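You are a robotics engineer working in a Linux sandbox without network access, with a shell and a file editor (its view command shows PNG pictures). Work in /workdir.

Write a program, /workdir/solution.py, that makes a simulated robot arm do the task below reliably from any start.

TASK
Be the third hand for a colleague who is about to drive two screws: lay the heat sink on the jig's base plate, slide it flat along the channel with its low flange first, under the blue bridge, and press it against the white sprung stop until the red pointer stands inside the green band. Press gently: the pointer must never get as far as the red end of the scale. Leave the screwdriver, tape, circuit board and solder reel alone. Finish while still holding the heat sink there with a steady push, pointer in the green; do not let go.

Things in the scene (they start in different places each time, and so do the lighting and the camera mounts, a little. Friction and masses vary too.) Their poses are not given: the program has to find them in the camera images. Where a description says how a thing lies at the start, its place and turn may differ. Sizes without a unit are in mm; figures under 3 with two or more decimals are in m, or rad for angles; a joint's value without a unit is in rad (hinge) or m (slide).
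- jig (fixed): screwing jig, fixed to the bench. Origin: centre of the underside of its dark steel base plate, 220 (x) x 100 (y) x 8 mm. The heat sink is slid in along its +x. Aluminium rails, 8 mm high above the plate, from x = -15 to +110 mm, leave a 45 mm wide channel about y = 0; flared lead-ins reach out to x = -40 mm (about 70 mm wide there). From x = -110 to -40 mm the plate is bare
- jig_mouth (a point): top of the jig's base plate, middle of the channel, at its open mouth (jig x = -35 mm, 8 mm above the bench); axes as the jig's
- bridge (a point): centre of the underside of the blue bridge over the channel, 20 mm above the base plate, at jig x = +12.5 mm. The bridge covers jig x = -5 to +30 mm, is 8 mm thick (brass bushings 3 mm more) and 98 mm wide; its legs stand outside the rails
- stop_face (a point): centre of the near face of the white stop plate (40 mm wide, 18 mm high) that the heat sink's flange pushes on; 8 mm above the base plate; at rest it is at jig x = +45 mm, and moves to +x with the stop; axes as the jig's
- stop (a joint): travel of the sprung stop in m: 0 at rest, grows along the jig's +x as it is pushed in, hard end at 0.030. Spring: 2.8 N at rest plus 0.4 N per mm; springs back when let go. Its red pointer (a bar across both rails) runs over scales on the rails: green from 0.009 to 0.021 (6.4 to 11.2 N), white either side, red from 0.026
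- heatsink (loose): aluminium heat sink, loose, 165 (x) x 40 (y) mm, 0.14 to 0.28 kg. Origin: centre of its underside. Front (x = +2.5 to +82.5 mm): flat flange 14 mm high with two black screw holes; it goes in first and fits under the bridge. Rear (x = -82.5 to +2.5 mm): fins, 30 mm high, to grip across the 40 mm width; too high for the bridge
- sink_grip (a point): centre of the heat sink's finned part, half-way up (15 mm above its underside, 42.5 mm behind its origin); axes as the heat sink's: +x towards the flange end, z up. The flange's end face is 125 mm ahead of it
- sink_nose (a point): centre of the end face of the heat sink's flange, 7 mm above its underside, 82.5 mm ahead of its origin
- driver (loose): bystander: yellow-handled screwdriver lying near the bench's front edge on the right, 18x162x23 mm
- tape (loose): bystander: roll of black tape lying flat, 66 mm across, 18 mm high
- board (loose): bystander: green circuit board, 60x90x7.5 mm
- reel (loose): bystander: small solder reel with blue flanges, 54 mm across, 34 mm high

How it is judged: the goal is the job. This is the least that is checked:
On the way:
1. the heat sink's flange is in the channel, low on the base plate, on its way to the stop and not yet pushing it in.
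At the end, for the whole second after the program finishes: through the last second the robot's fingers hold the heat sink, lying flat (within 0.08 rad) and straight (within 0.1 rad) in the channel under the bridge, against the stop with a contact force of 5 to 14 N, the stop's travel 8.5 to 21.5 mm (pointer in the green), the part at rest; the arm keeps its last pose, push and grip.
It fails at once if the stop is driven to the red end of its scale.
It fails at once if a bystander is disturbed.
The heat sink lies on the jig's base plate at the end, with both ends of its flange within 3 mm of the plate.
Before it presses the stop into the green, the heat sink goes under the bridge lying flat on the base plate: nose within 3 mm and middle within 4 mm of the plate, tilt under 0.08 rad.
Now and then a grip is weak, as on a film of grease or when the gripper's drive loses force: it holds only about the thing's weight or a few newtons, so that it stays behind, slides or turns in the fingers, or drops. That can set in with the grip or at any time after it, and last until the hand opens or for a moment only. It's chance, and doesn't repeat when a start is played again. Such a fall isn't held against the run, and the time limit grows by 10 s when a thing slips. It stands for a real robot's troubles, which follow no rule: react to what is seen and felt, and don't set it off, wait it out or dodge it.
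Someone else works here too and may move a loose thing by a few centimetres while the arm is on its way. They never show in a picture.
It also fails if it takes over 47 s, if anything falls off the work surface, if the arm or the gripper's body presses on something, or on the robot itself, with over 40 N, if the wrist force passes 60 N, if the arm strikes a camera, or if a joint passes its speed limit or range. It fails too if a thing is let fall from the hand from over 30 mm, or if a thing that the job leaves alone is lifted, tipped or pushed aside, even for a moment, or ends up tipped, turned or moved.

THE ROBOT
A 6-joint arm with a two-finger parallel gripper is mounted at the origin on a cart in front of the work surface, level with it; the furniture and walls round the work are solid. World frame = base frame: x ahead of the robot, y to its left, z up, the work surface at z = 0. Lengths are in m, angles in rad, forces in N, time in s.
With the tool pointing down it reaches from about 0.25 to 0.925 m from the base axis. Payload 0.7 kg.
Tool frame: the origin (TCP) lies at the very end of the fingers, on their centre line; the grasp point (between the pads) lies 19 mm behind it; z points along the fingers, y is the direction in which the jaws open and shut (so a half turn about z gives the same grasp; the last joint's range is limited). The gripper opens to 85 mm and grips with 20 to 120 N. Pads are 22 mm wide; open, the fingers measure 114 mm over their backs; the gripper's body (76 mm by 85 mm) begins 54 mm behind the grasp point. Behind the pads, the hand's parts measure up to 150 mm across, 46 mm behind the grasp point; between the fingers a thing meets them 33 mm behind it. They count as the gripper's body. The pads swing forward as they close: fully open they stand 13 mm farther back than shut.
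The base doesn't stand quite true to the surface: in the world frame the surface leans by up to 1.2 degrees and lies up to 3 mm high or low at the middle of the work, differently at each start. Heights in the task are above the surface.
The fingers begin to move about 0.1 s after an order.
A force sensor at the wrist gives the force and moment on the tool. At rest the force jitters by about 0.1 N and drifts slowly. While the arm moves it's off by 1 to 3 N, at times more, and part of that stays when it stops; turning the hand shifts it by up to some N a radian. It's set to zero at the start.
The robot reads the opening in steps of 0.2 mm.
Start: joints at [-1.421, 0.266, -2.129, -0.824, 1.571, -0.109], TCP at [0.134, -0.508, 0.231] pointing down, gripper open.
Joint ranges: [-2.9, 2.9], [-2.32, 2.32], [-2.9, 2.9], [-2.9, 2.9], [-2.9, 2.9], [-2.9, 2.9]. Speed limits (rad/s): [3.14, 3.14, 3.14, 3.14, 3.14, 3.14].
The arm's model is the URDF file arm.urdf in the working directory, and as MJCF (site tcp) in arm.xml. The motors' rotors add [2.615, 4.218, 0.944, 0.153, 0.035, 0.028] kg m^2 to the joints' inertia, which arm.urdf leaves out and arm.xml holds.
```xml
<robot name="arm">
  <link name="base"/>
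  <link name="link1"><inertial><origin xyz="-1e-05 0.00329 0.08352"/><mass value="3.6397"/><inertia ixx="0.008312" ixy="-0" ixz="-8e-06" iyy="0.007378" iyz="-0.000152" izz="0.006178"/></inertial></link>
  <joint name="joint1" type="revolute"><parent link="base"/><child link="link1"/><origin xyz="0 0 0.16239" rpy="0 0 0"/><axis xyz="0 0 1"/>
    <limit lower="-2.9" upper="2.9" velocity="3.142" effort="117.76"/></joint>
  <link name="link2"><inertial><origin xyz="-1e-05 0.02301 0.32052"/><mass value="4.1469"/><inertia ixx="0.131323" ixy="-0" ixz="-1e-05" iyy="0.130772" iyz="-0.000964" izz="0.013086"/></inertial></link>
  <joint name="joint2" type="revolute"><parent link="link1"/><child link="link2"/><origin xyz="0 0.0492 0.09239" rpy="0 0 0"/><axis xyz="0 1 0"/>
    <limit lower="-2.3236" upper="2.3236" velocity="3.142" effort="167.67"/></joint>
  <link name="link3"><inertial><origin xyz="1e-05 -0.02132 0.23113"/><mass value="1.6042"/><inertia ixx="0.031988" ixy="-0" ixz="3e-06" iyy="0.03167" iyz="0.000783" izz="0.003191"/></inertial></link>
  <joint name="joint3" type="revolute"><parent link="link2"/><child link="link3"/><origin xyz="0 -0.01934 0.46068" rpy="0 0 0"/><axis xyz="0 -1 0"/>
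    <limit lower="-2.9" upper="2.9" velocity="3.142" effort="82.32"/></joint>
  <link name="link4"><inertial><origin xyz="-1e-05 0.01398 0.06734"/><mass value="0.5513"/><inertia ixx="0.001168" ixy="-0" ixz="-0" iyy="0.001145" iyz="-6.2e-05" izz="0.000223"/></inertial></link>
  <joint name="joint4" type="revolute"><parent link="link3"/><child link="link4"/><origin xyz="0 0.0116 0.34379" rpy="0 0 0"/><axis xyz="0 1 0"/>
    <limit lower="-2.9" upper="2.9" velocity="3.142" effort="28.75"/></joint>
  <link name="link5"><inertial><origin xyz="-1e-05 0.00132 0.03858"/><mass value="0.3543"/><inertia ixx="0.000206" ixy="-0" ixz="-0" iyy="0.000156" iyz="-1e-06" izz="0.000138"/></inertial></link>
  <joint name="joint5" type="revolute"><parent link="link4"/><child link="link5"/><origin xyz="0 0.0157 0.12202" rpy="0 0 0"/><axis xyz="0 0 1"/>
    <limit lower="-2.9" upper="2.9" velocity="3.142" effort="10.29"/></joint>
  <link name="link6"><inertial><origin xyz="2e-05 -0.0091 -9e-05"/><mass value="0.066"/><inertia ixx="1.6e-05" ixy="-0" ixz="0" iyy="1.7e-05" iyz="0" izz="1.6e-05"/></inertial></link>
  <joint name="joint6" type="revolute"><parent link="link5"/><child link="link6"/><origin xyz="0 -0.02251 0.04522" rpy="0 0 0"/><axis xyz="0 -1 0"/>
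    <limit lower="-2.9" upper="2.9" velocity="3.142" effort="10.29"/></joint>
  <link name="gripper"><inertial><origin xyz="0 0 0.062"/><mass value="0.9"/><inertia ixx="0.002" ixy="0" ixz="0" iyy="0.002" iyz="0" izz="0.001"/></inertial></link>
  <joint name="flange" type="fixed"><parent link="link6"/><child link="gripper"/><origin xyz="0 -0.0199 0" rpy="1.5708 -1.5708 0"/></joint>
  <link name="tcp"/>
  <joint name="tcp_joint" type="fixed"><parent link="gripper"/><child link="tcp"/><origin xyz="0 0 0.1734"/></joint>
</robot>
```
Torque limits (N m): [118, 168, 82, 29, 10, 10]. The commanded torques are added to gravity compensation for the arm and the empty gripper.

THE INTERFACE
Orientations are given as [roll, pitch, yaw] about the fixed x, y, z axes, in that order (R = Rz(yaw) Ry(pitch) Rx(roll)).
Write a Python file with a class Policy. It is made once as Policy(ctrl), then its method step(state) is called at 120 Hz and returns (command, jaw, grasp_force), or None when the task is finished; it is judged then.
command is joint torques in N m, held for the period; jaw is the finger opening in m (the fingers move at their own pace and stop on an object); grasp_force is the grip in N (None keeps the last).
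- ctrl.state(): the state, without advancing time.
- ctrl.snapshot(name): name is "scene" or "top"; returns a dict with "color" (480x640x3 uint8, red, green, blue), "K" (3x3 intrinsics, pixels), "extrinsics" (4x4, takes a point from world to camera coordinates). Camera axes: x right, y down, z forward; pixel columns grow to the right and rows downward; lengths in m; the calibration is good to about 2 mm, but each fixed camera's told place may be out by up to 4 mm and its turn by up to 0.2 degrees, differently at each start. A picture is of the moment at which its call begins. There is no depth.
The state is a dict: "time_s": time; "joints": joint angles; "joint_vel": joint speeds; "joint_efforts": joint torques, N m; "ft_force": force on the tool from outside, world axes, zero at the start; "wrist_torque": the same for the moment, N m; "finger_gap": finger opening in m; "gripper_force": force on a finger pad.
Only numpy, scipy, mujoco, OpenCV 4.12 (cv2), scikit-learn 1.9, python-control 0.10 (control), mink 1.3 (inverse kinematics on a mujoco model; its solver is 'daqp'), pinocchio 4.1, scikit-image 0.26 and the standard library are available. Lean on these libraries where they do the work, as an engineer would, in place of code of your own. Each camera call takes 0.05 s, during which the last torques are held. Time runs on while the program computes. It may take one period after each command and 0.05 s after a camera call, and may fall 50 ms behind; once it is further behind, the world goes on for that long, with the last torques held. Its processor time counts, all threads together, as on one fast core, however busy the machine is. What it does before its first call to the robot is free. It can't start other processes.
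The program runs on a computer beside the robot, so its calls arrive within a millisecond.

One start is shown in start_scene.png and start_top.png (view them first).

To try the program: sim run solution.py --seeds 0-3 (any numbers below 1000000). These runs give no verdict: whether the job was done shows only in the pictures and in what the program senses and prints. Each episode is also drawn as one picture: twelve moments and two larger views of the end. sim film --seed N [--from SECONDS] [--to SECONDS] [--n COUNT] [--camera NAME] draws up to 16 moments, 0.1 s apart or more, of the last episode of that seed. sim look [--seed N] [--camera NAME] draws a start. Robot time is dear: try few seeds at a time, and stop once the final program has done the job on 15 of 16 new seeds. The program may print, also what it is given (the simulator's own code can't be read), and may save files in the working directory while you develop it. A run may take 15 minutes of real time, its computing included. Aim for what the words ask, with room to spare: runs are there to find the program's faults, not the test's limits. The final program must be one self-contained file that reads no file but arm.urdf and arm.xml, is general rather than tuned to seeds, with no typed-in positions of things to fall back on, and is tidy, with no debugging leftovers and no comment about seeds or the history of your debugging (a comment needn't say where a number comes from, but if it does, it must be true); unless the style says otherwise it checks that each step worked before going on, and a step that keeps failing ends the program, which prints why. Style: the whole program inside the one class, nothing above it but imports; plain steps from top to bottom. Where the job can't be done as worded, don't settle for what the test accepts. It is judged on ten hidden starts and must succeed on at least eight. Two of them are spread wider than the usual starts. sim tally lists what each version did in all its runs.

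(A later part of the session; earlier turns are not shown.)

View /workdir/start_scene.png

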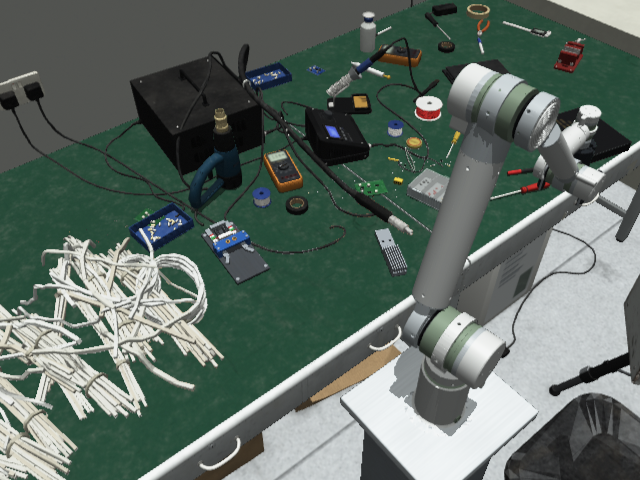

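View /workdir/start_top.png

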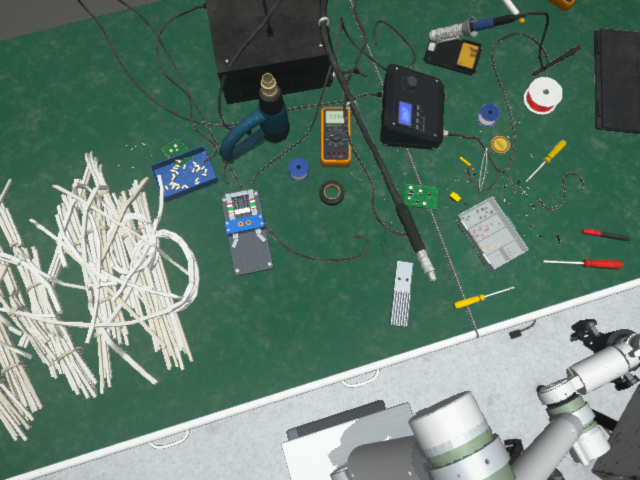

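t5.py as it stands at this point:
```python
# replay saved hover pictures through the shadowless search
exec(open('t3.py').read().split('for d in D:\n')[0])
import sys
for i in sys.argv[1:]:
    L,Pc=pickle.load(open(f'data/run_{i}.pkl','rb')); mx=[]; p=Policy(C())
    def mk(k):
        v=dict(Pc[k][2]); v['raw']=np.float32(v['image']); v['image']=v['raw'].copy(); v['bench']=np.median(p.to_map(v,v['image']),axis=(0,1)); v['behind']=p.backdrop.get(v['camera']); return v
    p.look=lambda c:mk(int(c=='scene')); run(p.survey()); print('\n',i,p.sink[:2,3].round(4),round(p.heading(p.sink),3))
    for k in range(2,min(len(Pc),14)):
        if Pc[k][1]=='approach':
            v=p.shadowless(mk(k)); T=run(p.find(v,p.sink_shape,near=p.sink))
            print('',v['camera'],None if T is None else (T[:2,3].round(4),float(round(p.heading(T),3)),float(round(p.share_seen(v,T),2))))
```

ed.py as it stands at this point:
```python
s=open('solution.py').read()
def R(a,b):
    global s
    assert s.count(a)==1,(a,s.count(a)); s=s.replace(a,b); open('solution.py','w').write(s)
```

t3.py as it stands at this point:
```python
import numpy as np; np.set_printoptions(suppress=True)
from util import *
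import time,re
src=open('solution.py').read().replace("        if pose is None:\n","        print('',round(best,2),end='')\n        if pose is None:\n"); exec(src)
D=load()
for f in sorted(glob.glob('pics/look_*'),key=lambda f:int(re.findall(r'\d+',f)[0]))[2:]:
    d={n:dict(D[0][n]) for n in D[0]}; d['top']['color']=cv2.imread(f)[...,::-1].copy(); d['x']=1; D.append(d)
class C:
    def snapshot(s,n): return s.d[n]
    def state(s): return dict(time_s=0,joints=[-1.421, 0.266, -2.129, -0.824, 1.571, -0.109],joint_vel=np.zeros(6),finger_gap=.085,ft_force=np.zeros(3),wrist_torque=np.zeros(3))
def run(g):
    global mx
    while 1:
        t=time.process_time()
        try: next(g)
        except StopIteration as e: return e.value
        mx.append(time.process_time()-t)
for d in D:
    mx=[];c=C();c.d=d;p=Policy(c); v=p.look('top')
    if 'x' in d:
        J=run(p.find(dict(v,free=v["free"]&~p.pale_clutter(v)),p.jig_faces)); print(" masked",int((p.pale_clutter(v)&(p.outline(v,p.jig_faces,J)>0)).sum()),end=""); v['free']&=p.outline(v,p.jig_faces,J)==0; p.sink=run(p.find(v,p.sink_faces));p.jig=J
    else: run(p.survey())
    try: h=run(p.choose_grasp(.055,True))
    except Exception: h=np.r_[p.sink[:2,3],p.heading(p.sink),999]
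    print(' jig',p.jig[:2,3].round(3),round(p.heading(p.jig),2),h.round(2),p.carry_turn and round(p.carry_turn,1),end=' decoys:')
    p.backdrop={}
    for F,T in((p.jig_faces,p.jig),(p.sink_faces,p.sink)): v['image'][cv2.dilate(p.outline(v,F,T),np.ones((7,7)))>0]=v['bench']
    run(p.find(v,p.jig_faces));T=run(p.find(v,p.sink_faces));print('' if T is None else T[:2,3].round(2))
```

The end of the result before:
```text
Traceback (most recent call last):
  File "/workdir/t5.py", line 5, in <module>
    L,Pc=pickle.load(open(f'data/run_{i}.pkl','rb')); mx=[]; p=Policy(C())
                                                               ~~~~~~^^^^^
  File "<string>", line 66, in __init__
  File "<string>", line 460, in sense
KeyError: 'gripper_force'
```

```bash
cd /workdir; sed -i 's/finger_gap=.085,/finger_gap=.085,gripper_force=0,/' t3.py; python t5.py 5093 1887 1128 7077 125 7120
```

```text
 0.75 0.73 0.68
 5093 [ 0.4793 -0.258 ] 1.075
 0.78 top (array([ 0.4605, -0.2412]), 1.138, 0.51)
 0.68 scene (array([ 0.4575, -0.2415]), 1.057, 0.68)
 0.77 top (array([ 0.4595, -0.2406]), 1.122, 0.68)
 0.66 scene (array([ 0.4577, -0.2414]), 1.064, 0.75)
 0.74 top (array([ 0.4588, -0.2393]), 1.074, 0.59)
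 0.67 scene (array([ 0.4577, -0.2413]), 1.046, 0.73)
 0.8 top (array([ 0.4581, -0.2399]), 1.07, 0.52)
 0.67 scene (array([ 0.4578, -0.2418]), 1.059, 0.69)
 0.8 top (array([ 0.4587, -0.2402]), 1.102, 0.66)
 0.67 scene (array([ 0.4576, -0.2416]), 1.066, 0.73)
 0.8 top (array([ 0.458 , -0.2398]), 1.072, 0.53)
 0.8 0.8 0.7
 1887 [ 0.6008 -0.1038] 2.552
 0.79 top (array([ 0.5994, -0.1019]), 2.569, 0.5)
 0.77 scene (array([ 0.5967, -0.1011]), 2.556, 1.0)
 0.35 top None
 0.69 scene (array([ 0.596 , -0.1327]), -2.868, 0.85)
 0.56 0.84 0.35 0.77
 1128 [ 0.4645 -0.2071] -1.794
 0.8 top (array([ 0.4657, -0.2095]), -1.814, 0.37)
 0.63 scene (array([ 0.4628, -0.2006]), -1.838, 0.47)
 0.82 top (array([ 0.4683, -0.2107]), -1.807, 0.4)
 0.63 scene (array([ 0.4668, -0.207 ]), -1.804, 0.43)
 0.79 0.78 0.67
 7077 [ 0.4606 -0.2706] -2.151
 0.72 top (array([ 0.4616, -0.2726]), -2.166, 0.48)
 0.61 scene (array([ 0.4569, -0.2648]), -2.228, 0.39)
 0.63 0.84 0.35 0.79
 125 [ 0.6091 -0.1917] 2.171
 0.68 top (array([ 0.6128, -0.207 ]), 2.218, 0.35)
 0.77 scene (array([ 0.6133, -0.2194]), 2.179, 0.84)
 0.77 top (array([ 0.6121, -0.2081]), 2.21, 0.67)
 0.75 scene (array([ 0.6131, -0.2194]), 2.177, 0.98)
 0.78 0.86 0.66
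 7120 [ 0.4543 -0.0396] 0.932
 0.35 top None
 0.69 scene (array([ 0.4705, -0.0469]), 0.929, 0.76)
 0.35 top None
 0.7 scene (array([ 0.4705, -0.0469]), 0.923, 0.83)
```

```bash
cd /workdir; python - <<'E'
from ed import R
R('''            shift = np.linalg.inv(self.sink) @ seen
            if np.hypot(*shift[:2, 3]) < 0.007 and abs(self.heading(shift)) < 0.06:
                return
            self.sink = seen
            if not must_confirm:
                break
''','''            if abs(self.wrap(self.heading(seen) - self.heading(self.sink))) > 0.09:
                break                            # a new heading needs a clear view
            seen[:3, :3] = self.sink[:3, :3]
            seen = yield from self.fit(view, self.sink_shape, seen, ("x", "y"))
            if np.linalg.norm(seen - self.sink) < 0.008:
                return
            self.sink = seen
''')
E
cat solution.py devtail.txt > dev.py; sim run dev.py --seeds 43,20,54,35
```

```text
seed 43: ran (20.52 s)
  peaks (forces smoothed over 0.04 s; joint_speed as a share of its limit): {'wrist_N': 9.03, 'joint_speed': 0.39}
  printed:
       fit top [0.5449 0.0446] 0.216 d=[-0.2 -0.3] seen=1.00
       fit top [ 0.486 -0.227] 0.042 d=[ 1. -2.] seen=1.00
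       fit scene [0.5479 0.0466] 0.209 d=[ 2.1 -3.9] seen=1.00
       edge 0.0585
       fit scene [ 0.4873 -0.225 ] 0.006 d=[ 11.8 -10.5] seen=0.70
       fit scene [ 0.4866 -0.2251] 0.042 d=[-0.7 -0. ] seen=0.69
    approach t=3.7 z=0.0549 p=-0.220 F=[-1.9 -0.1 -0.2] gap=69.9 gf=0 nose=[ -34.8 -267. ] q3=-2.43 q6=-0.66 
    grasp t=7.0 z=0.0125 p=-0.220 F=[-0.1  0.8  7.6] gap=38.2 gf=93 nose=[ -34.  -267.2] q3=-2.41 q6=-0.66 
       fit scene [ 0.4876 -0.2242] 0.043 d=[0.4 2.3] seen=0.45
       fit scene [ 0.4861 -0.2241] 0.043 d=[-1.5  0.2] seen=0.47
    lift t=7.9 z=0.0619 p=-0.220 F=[ 0.3 -0.1 -3. ] gap=38.2 gf=92 nose=[ -34.2 -267. ] q3=-2.43 q6=-0.66 
    carry t=9.3 z=0.0620 p=-0.220 F=[-0.3 -0.  -2.8] gap=38.2 gf=92 nose=[-39.9  -0.4] q3=-2.79 q6=-0.36 
    lay_down t=12.0 z=0.0185 p=-0.210 F=[0.3 0.3 5. ] gap=38.2 gf=93 nose=[-39.5   0.8] q3=-2.75 q6=-0.36 
    slide_in t=15.8 z=0.0191 p=-0.213 F=[ 0.  -0.2  3.9] gap=38.2 gf=92 nose=[33.4  0.5] q3=-2.54 q6=-0.30 
       edge 0.0685
       edge 0.0735
    Holding the heat sink at 15.0 mm of travel with 8.6 N.
    press t=19.2 z=0.0193 p=-0.213 F=[-8.5 -0.2  2.4] gap=38.2 gf=92 nose=[60.   0.5] q3=-2.46 q6=-0.28 
    id 4697 cpu ms 50/99 [0.  9.1] jolt 12.7
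seed 20: ran (22.22 s)
  peaks (forces smoothed over 0.04 s; joint_speed as a share of its limit): {'wrist_N': 12.79, 'joint_speed': 0.65}; upsets: ['heatsink was moved 26 mm at 2.4 s']
  printed:
       fit top [0.5426 0.1457] 0.042 d=[-2.4  0.7] seen=1.00
       fit top [ 0.4787 -0.2581] 1.075 d=[-0.9 -4.7] seen=1.00
       fit scene [0.5448 0.1461] 0.034 d=[-0.4 -3.9] seen=1.00
       edge 0.059
       fit scene [ 0.4572 -0.242 ] 1.057 d=[-7.5  1.1] seen=0.66
       fit scene [ 0.4575 -0.2424] 1.075 d=[-0.2 -0.5] seen=0.65
       fit scene [ 0.4573 -0.2421] 1.053 d=[ -2.6 -17.1] seen=0.65
       fit scene [ 0.4577 -0.2426] 1.075 d=[-0.2 -0.5] seen=0.65
    approach t=4.9 z=0.0550 p=-0.100 F=[-8.7 -3.3 -0.4] gap=69.9 gf=0 nose=[ -59.3 -313.5] q3=-2.29 q6=-1.77 
    grasp t=8.2 z=0.0108 p=-0.100 F=[ 0.9  3.5 12.1] gap=38.2 gf=91 nose=[ -59.4 -313.7] q3=-2.29 q6=-1.77 
       fit scene [ 0.4609 -0.2426] 1.076 d=[ 1.4 -2.7] seen=0.59
       fit scene [ 0.46   -0.2425] 1.076 d=[-0.3  0.8] seen=0.59
    lift t=9.1 z=0.0605 p=-0.100 F=[-0.2  0.1 -2.6] gap=38.2 gf=90 nose=[ -59.8 -313.2] q3=-2.29 q6=-1.77 
    carry t=11.1 z=0.0604 p=-0.100 F=[-2.7  4.5 -2.4] gap=38.2 gf=90 nose=[-40.2  -0.4] q3=-2.66 q6=0.17 
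    lay_down t=13.9 z=0.0133 p=-0.101 F=[1.  0.2 6.8] gap=38.2 gf=91 nose=[-39.2   0.1] q3=-2.64 q6=0.17 
    slide_in t=17.9 z=0.0139 p=-0.110 F=[0.1 0.2 5.3] gap=38.2 gf=91 nose=[33.4  1.8] q3=-2.44 q6=0.15 
       edge 0.0685
       edge 0.074
    Holding the heat sink at 15.0 mm of travel with 8.7 N.
    press t=20.9 z=0.0146 p=-0.110 F=[-8.6  2.2  2.7] gap=38.2 gf=91 nose=[54.9  2. ] q3=-2.38 q6=0.14 
    id 5093 cpu ms 50/99 [0.  9.5] jolt 13.9
seed 54: ran (25.52 s)
  peaks (forces smoothed over 0.04 s; joint_speed as a share of its limit): {'wrist_N': 9.45, 'joint_speed': 0.66}; upsets: ['heatsink was moved 30 mm at 3.1 s']
  printed:
       fit top [ 0.5283 -0.0049] 0.070 d=[-1.6  0.3] seen=1.00
       fit top [ 0.5146 -0.2423] 3.083 d=[ 0.8 -2.6] seen=1.00
       fit scene [ 0.5218 -0.0088] 0.068 d=[ 1.5 -3.9] seen=1.00
       edge 0.0585
       fit scene [ 0.4902 -0.2642] 3.069 d=[ 7.9 10.8] seen=0.52
       fit scene [ 0.49   -0.2647] 3.083 d=[0.2 0.6] seen=0.52
       fit scene [ 0.5029 -0.2653] 3.080 d=[-3.8  4.7] seen=0.51
       fit scene [ 0.5028 -0.2655] 3.083 d=[0.  0.2] seen=0.51
       fit scene [ 0.5084 -0.266 ] 3.083 d=[0.5 6.2] seen=0.58
       fit scene [ 0.508  -0.2659] 3.083 d=[ 0.4 -0.1] seen=0.59
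    approach t=7.8 z=0.0550 p=-0.100 F=[ 2.7 -4.9  0.4] gap=69.9 gf=0 nose=[-123.5 -246.9] q3=-1.99 q6=2.66 
    grasp t=11.5 z=0.0064 p=-0.100 F=[-0.5  0.7  8.5] gap=38.2 gf=91 nose=[-122.8 -246.6] q3=-2.00 q6=2.66 
    lift t=12.2 z=0.0559 p=-0.100 F=[-0.  -0.1 -2.1] gap=38.2 gf=90 nose=[-123.5 -246.3] q3=-1.99 q6=2.66 
    carry t=15.1 z=0.0559 p=-0.100 F=[ 5.9 -3.5 -2. ] gap=38.2 gf=91 nose=[-40.1  -0.5] q3=-2.79 q6=-0.28 
    lay_down t=17.7 z=0.0181 p=-0.076 F=[0.2 0.2 4.7] gap=38.2 gf=91 nose=[-40.3   1.3] q3=-2.76 q6=-0.28 
    slide_in t=21.9 z=0.0177 p=-0.079 F=[-1.6  0.5  5.6] gap=38.2 gf=91 nose=[30.2  6.5] q3=-2.56 q6=-0.22 
       edge 0.069
       edge 0.0735
    Holding the heat sink at 15.0 mm of travel with 9.0 N.
    press t=24.2 z=0.0183 p=-0.079 F=[-9.  -0.7  2.1] gap=38.2 gf=91 nose=[43.6  6.9] q3=-2.51 q6=-0.21 
    id 7469 cpu ms 50/99 [ 0.  10.6] jolt 11.9
seed 35: ran (24.1 s)
  peaks (forces smoothed over 0.04 s; joint_speed as a share of its limit): {'wrist_N': 11.39, 'joint_speed': 0.58}; upsets: ['heatsink was moved 22 mm at 2.5 s']
  printed:
       fit top [0.637  0.2446] -0.211 d=[2.  0.1] seen=0.75
       fit top [ 0.6087 -0.1886] 2.171 d=[1.9 0.2] seen=1.00
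       fit scene [ 0.6102 -0.1988] 2.171 d=[-6.1 -2.1] seen=1.00
       edge 0.058
       fit scene [ 0.6069 -0.2058] 2.180 d=[-8.7 -2.4] seen=0.93
       fit scene [ 0.607 -0.206] 2.171 d=[-0.2 -0. ] seen=0.92
       fit scene [ 0.612  -0.2129] 2.179 d=[-17.4  -2.6] seen=0.95
       fit scene [ 0.612 -0.213] 2.171 d=[-0.1  0. ] seen=0.95
       fit scene [ 0.6121 -0.2128] 2.178 d=[-17.4  -2.8] seen=0.97
       fit scene [ 0.612  -0.2129] 2.171 d=[-0.1  0.2] seen=0.97
    approach t=6.0 z=0.0551 p=-0.220 F=[-0.9 -0.4 -0.4] gap=69.9 gf=0 nose=[  10.2 -393.4] q3=-1.67 q6=0.48 
    grasp t=9.5 z=0.0085 p=-0.220 F=[-2.4 -0.2  9.7] gap=38.2 gf=93 nose=[  11. -393.] q3=-1.68 q6=0.48 
       fit scene [ 0.6113 -0.2139] 2.171 d=[0.1 1.4] seen=0.80
       fit scene [ 0.6091 -0.2123] 2.171 d=[2.6 0.9] seen=0.77
    lift t=10.4 z=0.0578 p=-0.220 F=[ 0.   0.1 -1.9] gap=38.2 gf=92 nose=[  10.2 -392.8] q3=-1.67 q6=0.48 
    carry t=13.4 z=0.0582 p=-0.220 F=[-4.3  2.1 -2.1] gap=38.2 gf=92 nose=[-39.8  -0.4] q3=-2.27 q6=-2.48 
    lay_down t=15.8 z=0.0218 p=-0.194 F=[0.3 0.7 5.5] gap=38.2 gf=92 nose=[-39.5   0.3] q3=-2.24 q6=-2.48 
    slide_in t=19.6 z=0.0214 p=-0.202 F=[ 0.6 -0.3  5.8] gap=38.2 gf=93 nose=[33.6  1. ] q3=-2.08 q6=-2.56 
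       edge 0.068
       edge 0.073
    Holding the heat sink at 15.0 mm of travel with 8.5 N.
    press t=22.8 z=0.0215 p=-0.202 F=[-8.5 -0.7  2.6] gap=38.2 gf=92 nose=[57.7  0.6] q3=-2.03 q6=-2.58 
    id 125 cpu ms 50/99 [0.  9.8] jolt 12.5
seed 20 drawn, picture: /workdir/pics/film_25_20.png
seed 35 drawn, picture: /workdir/pics/film_25_35.png
seed 43 drawn, picture: /workdir/pics/film_25_43.png
seed 54 drawn, picture: /workdir/pics/film_25_54.png
4 run
```

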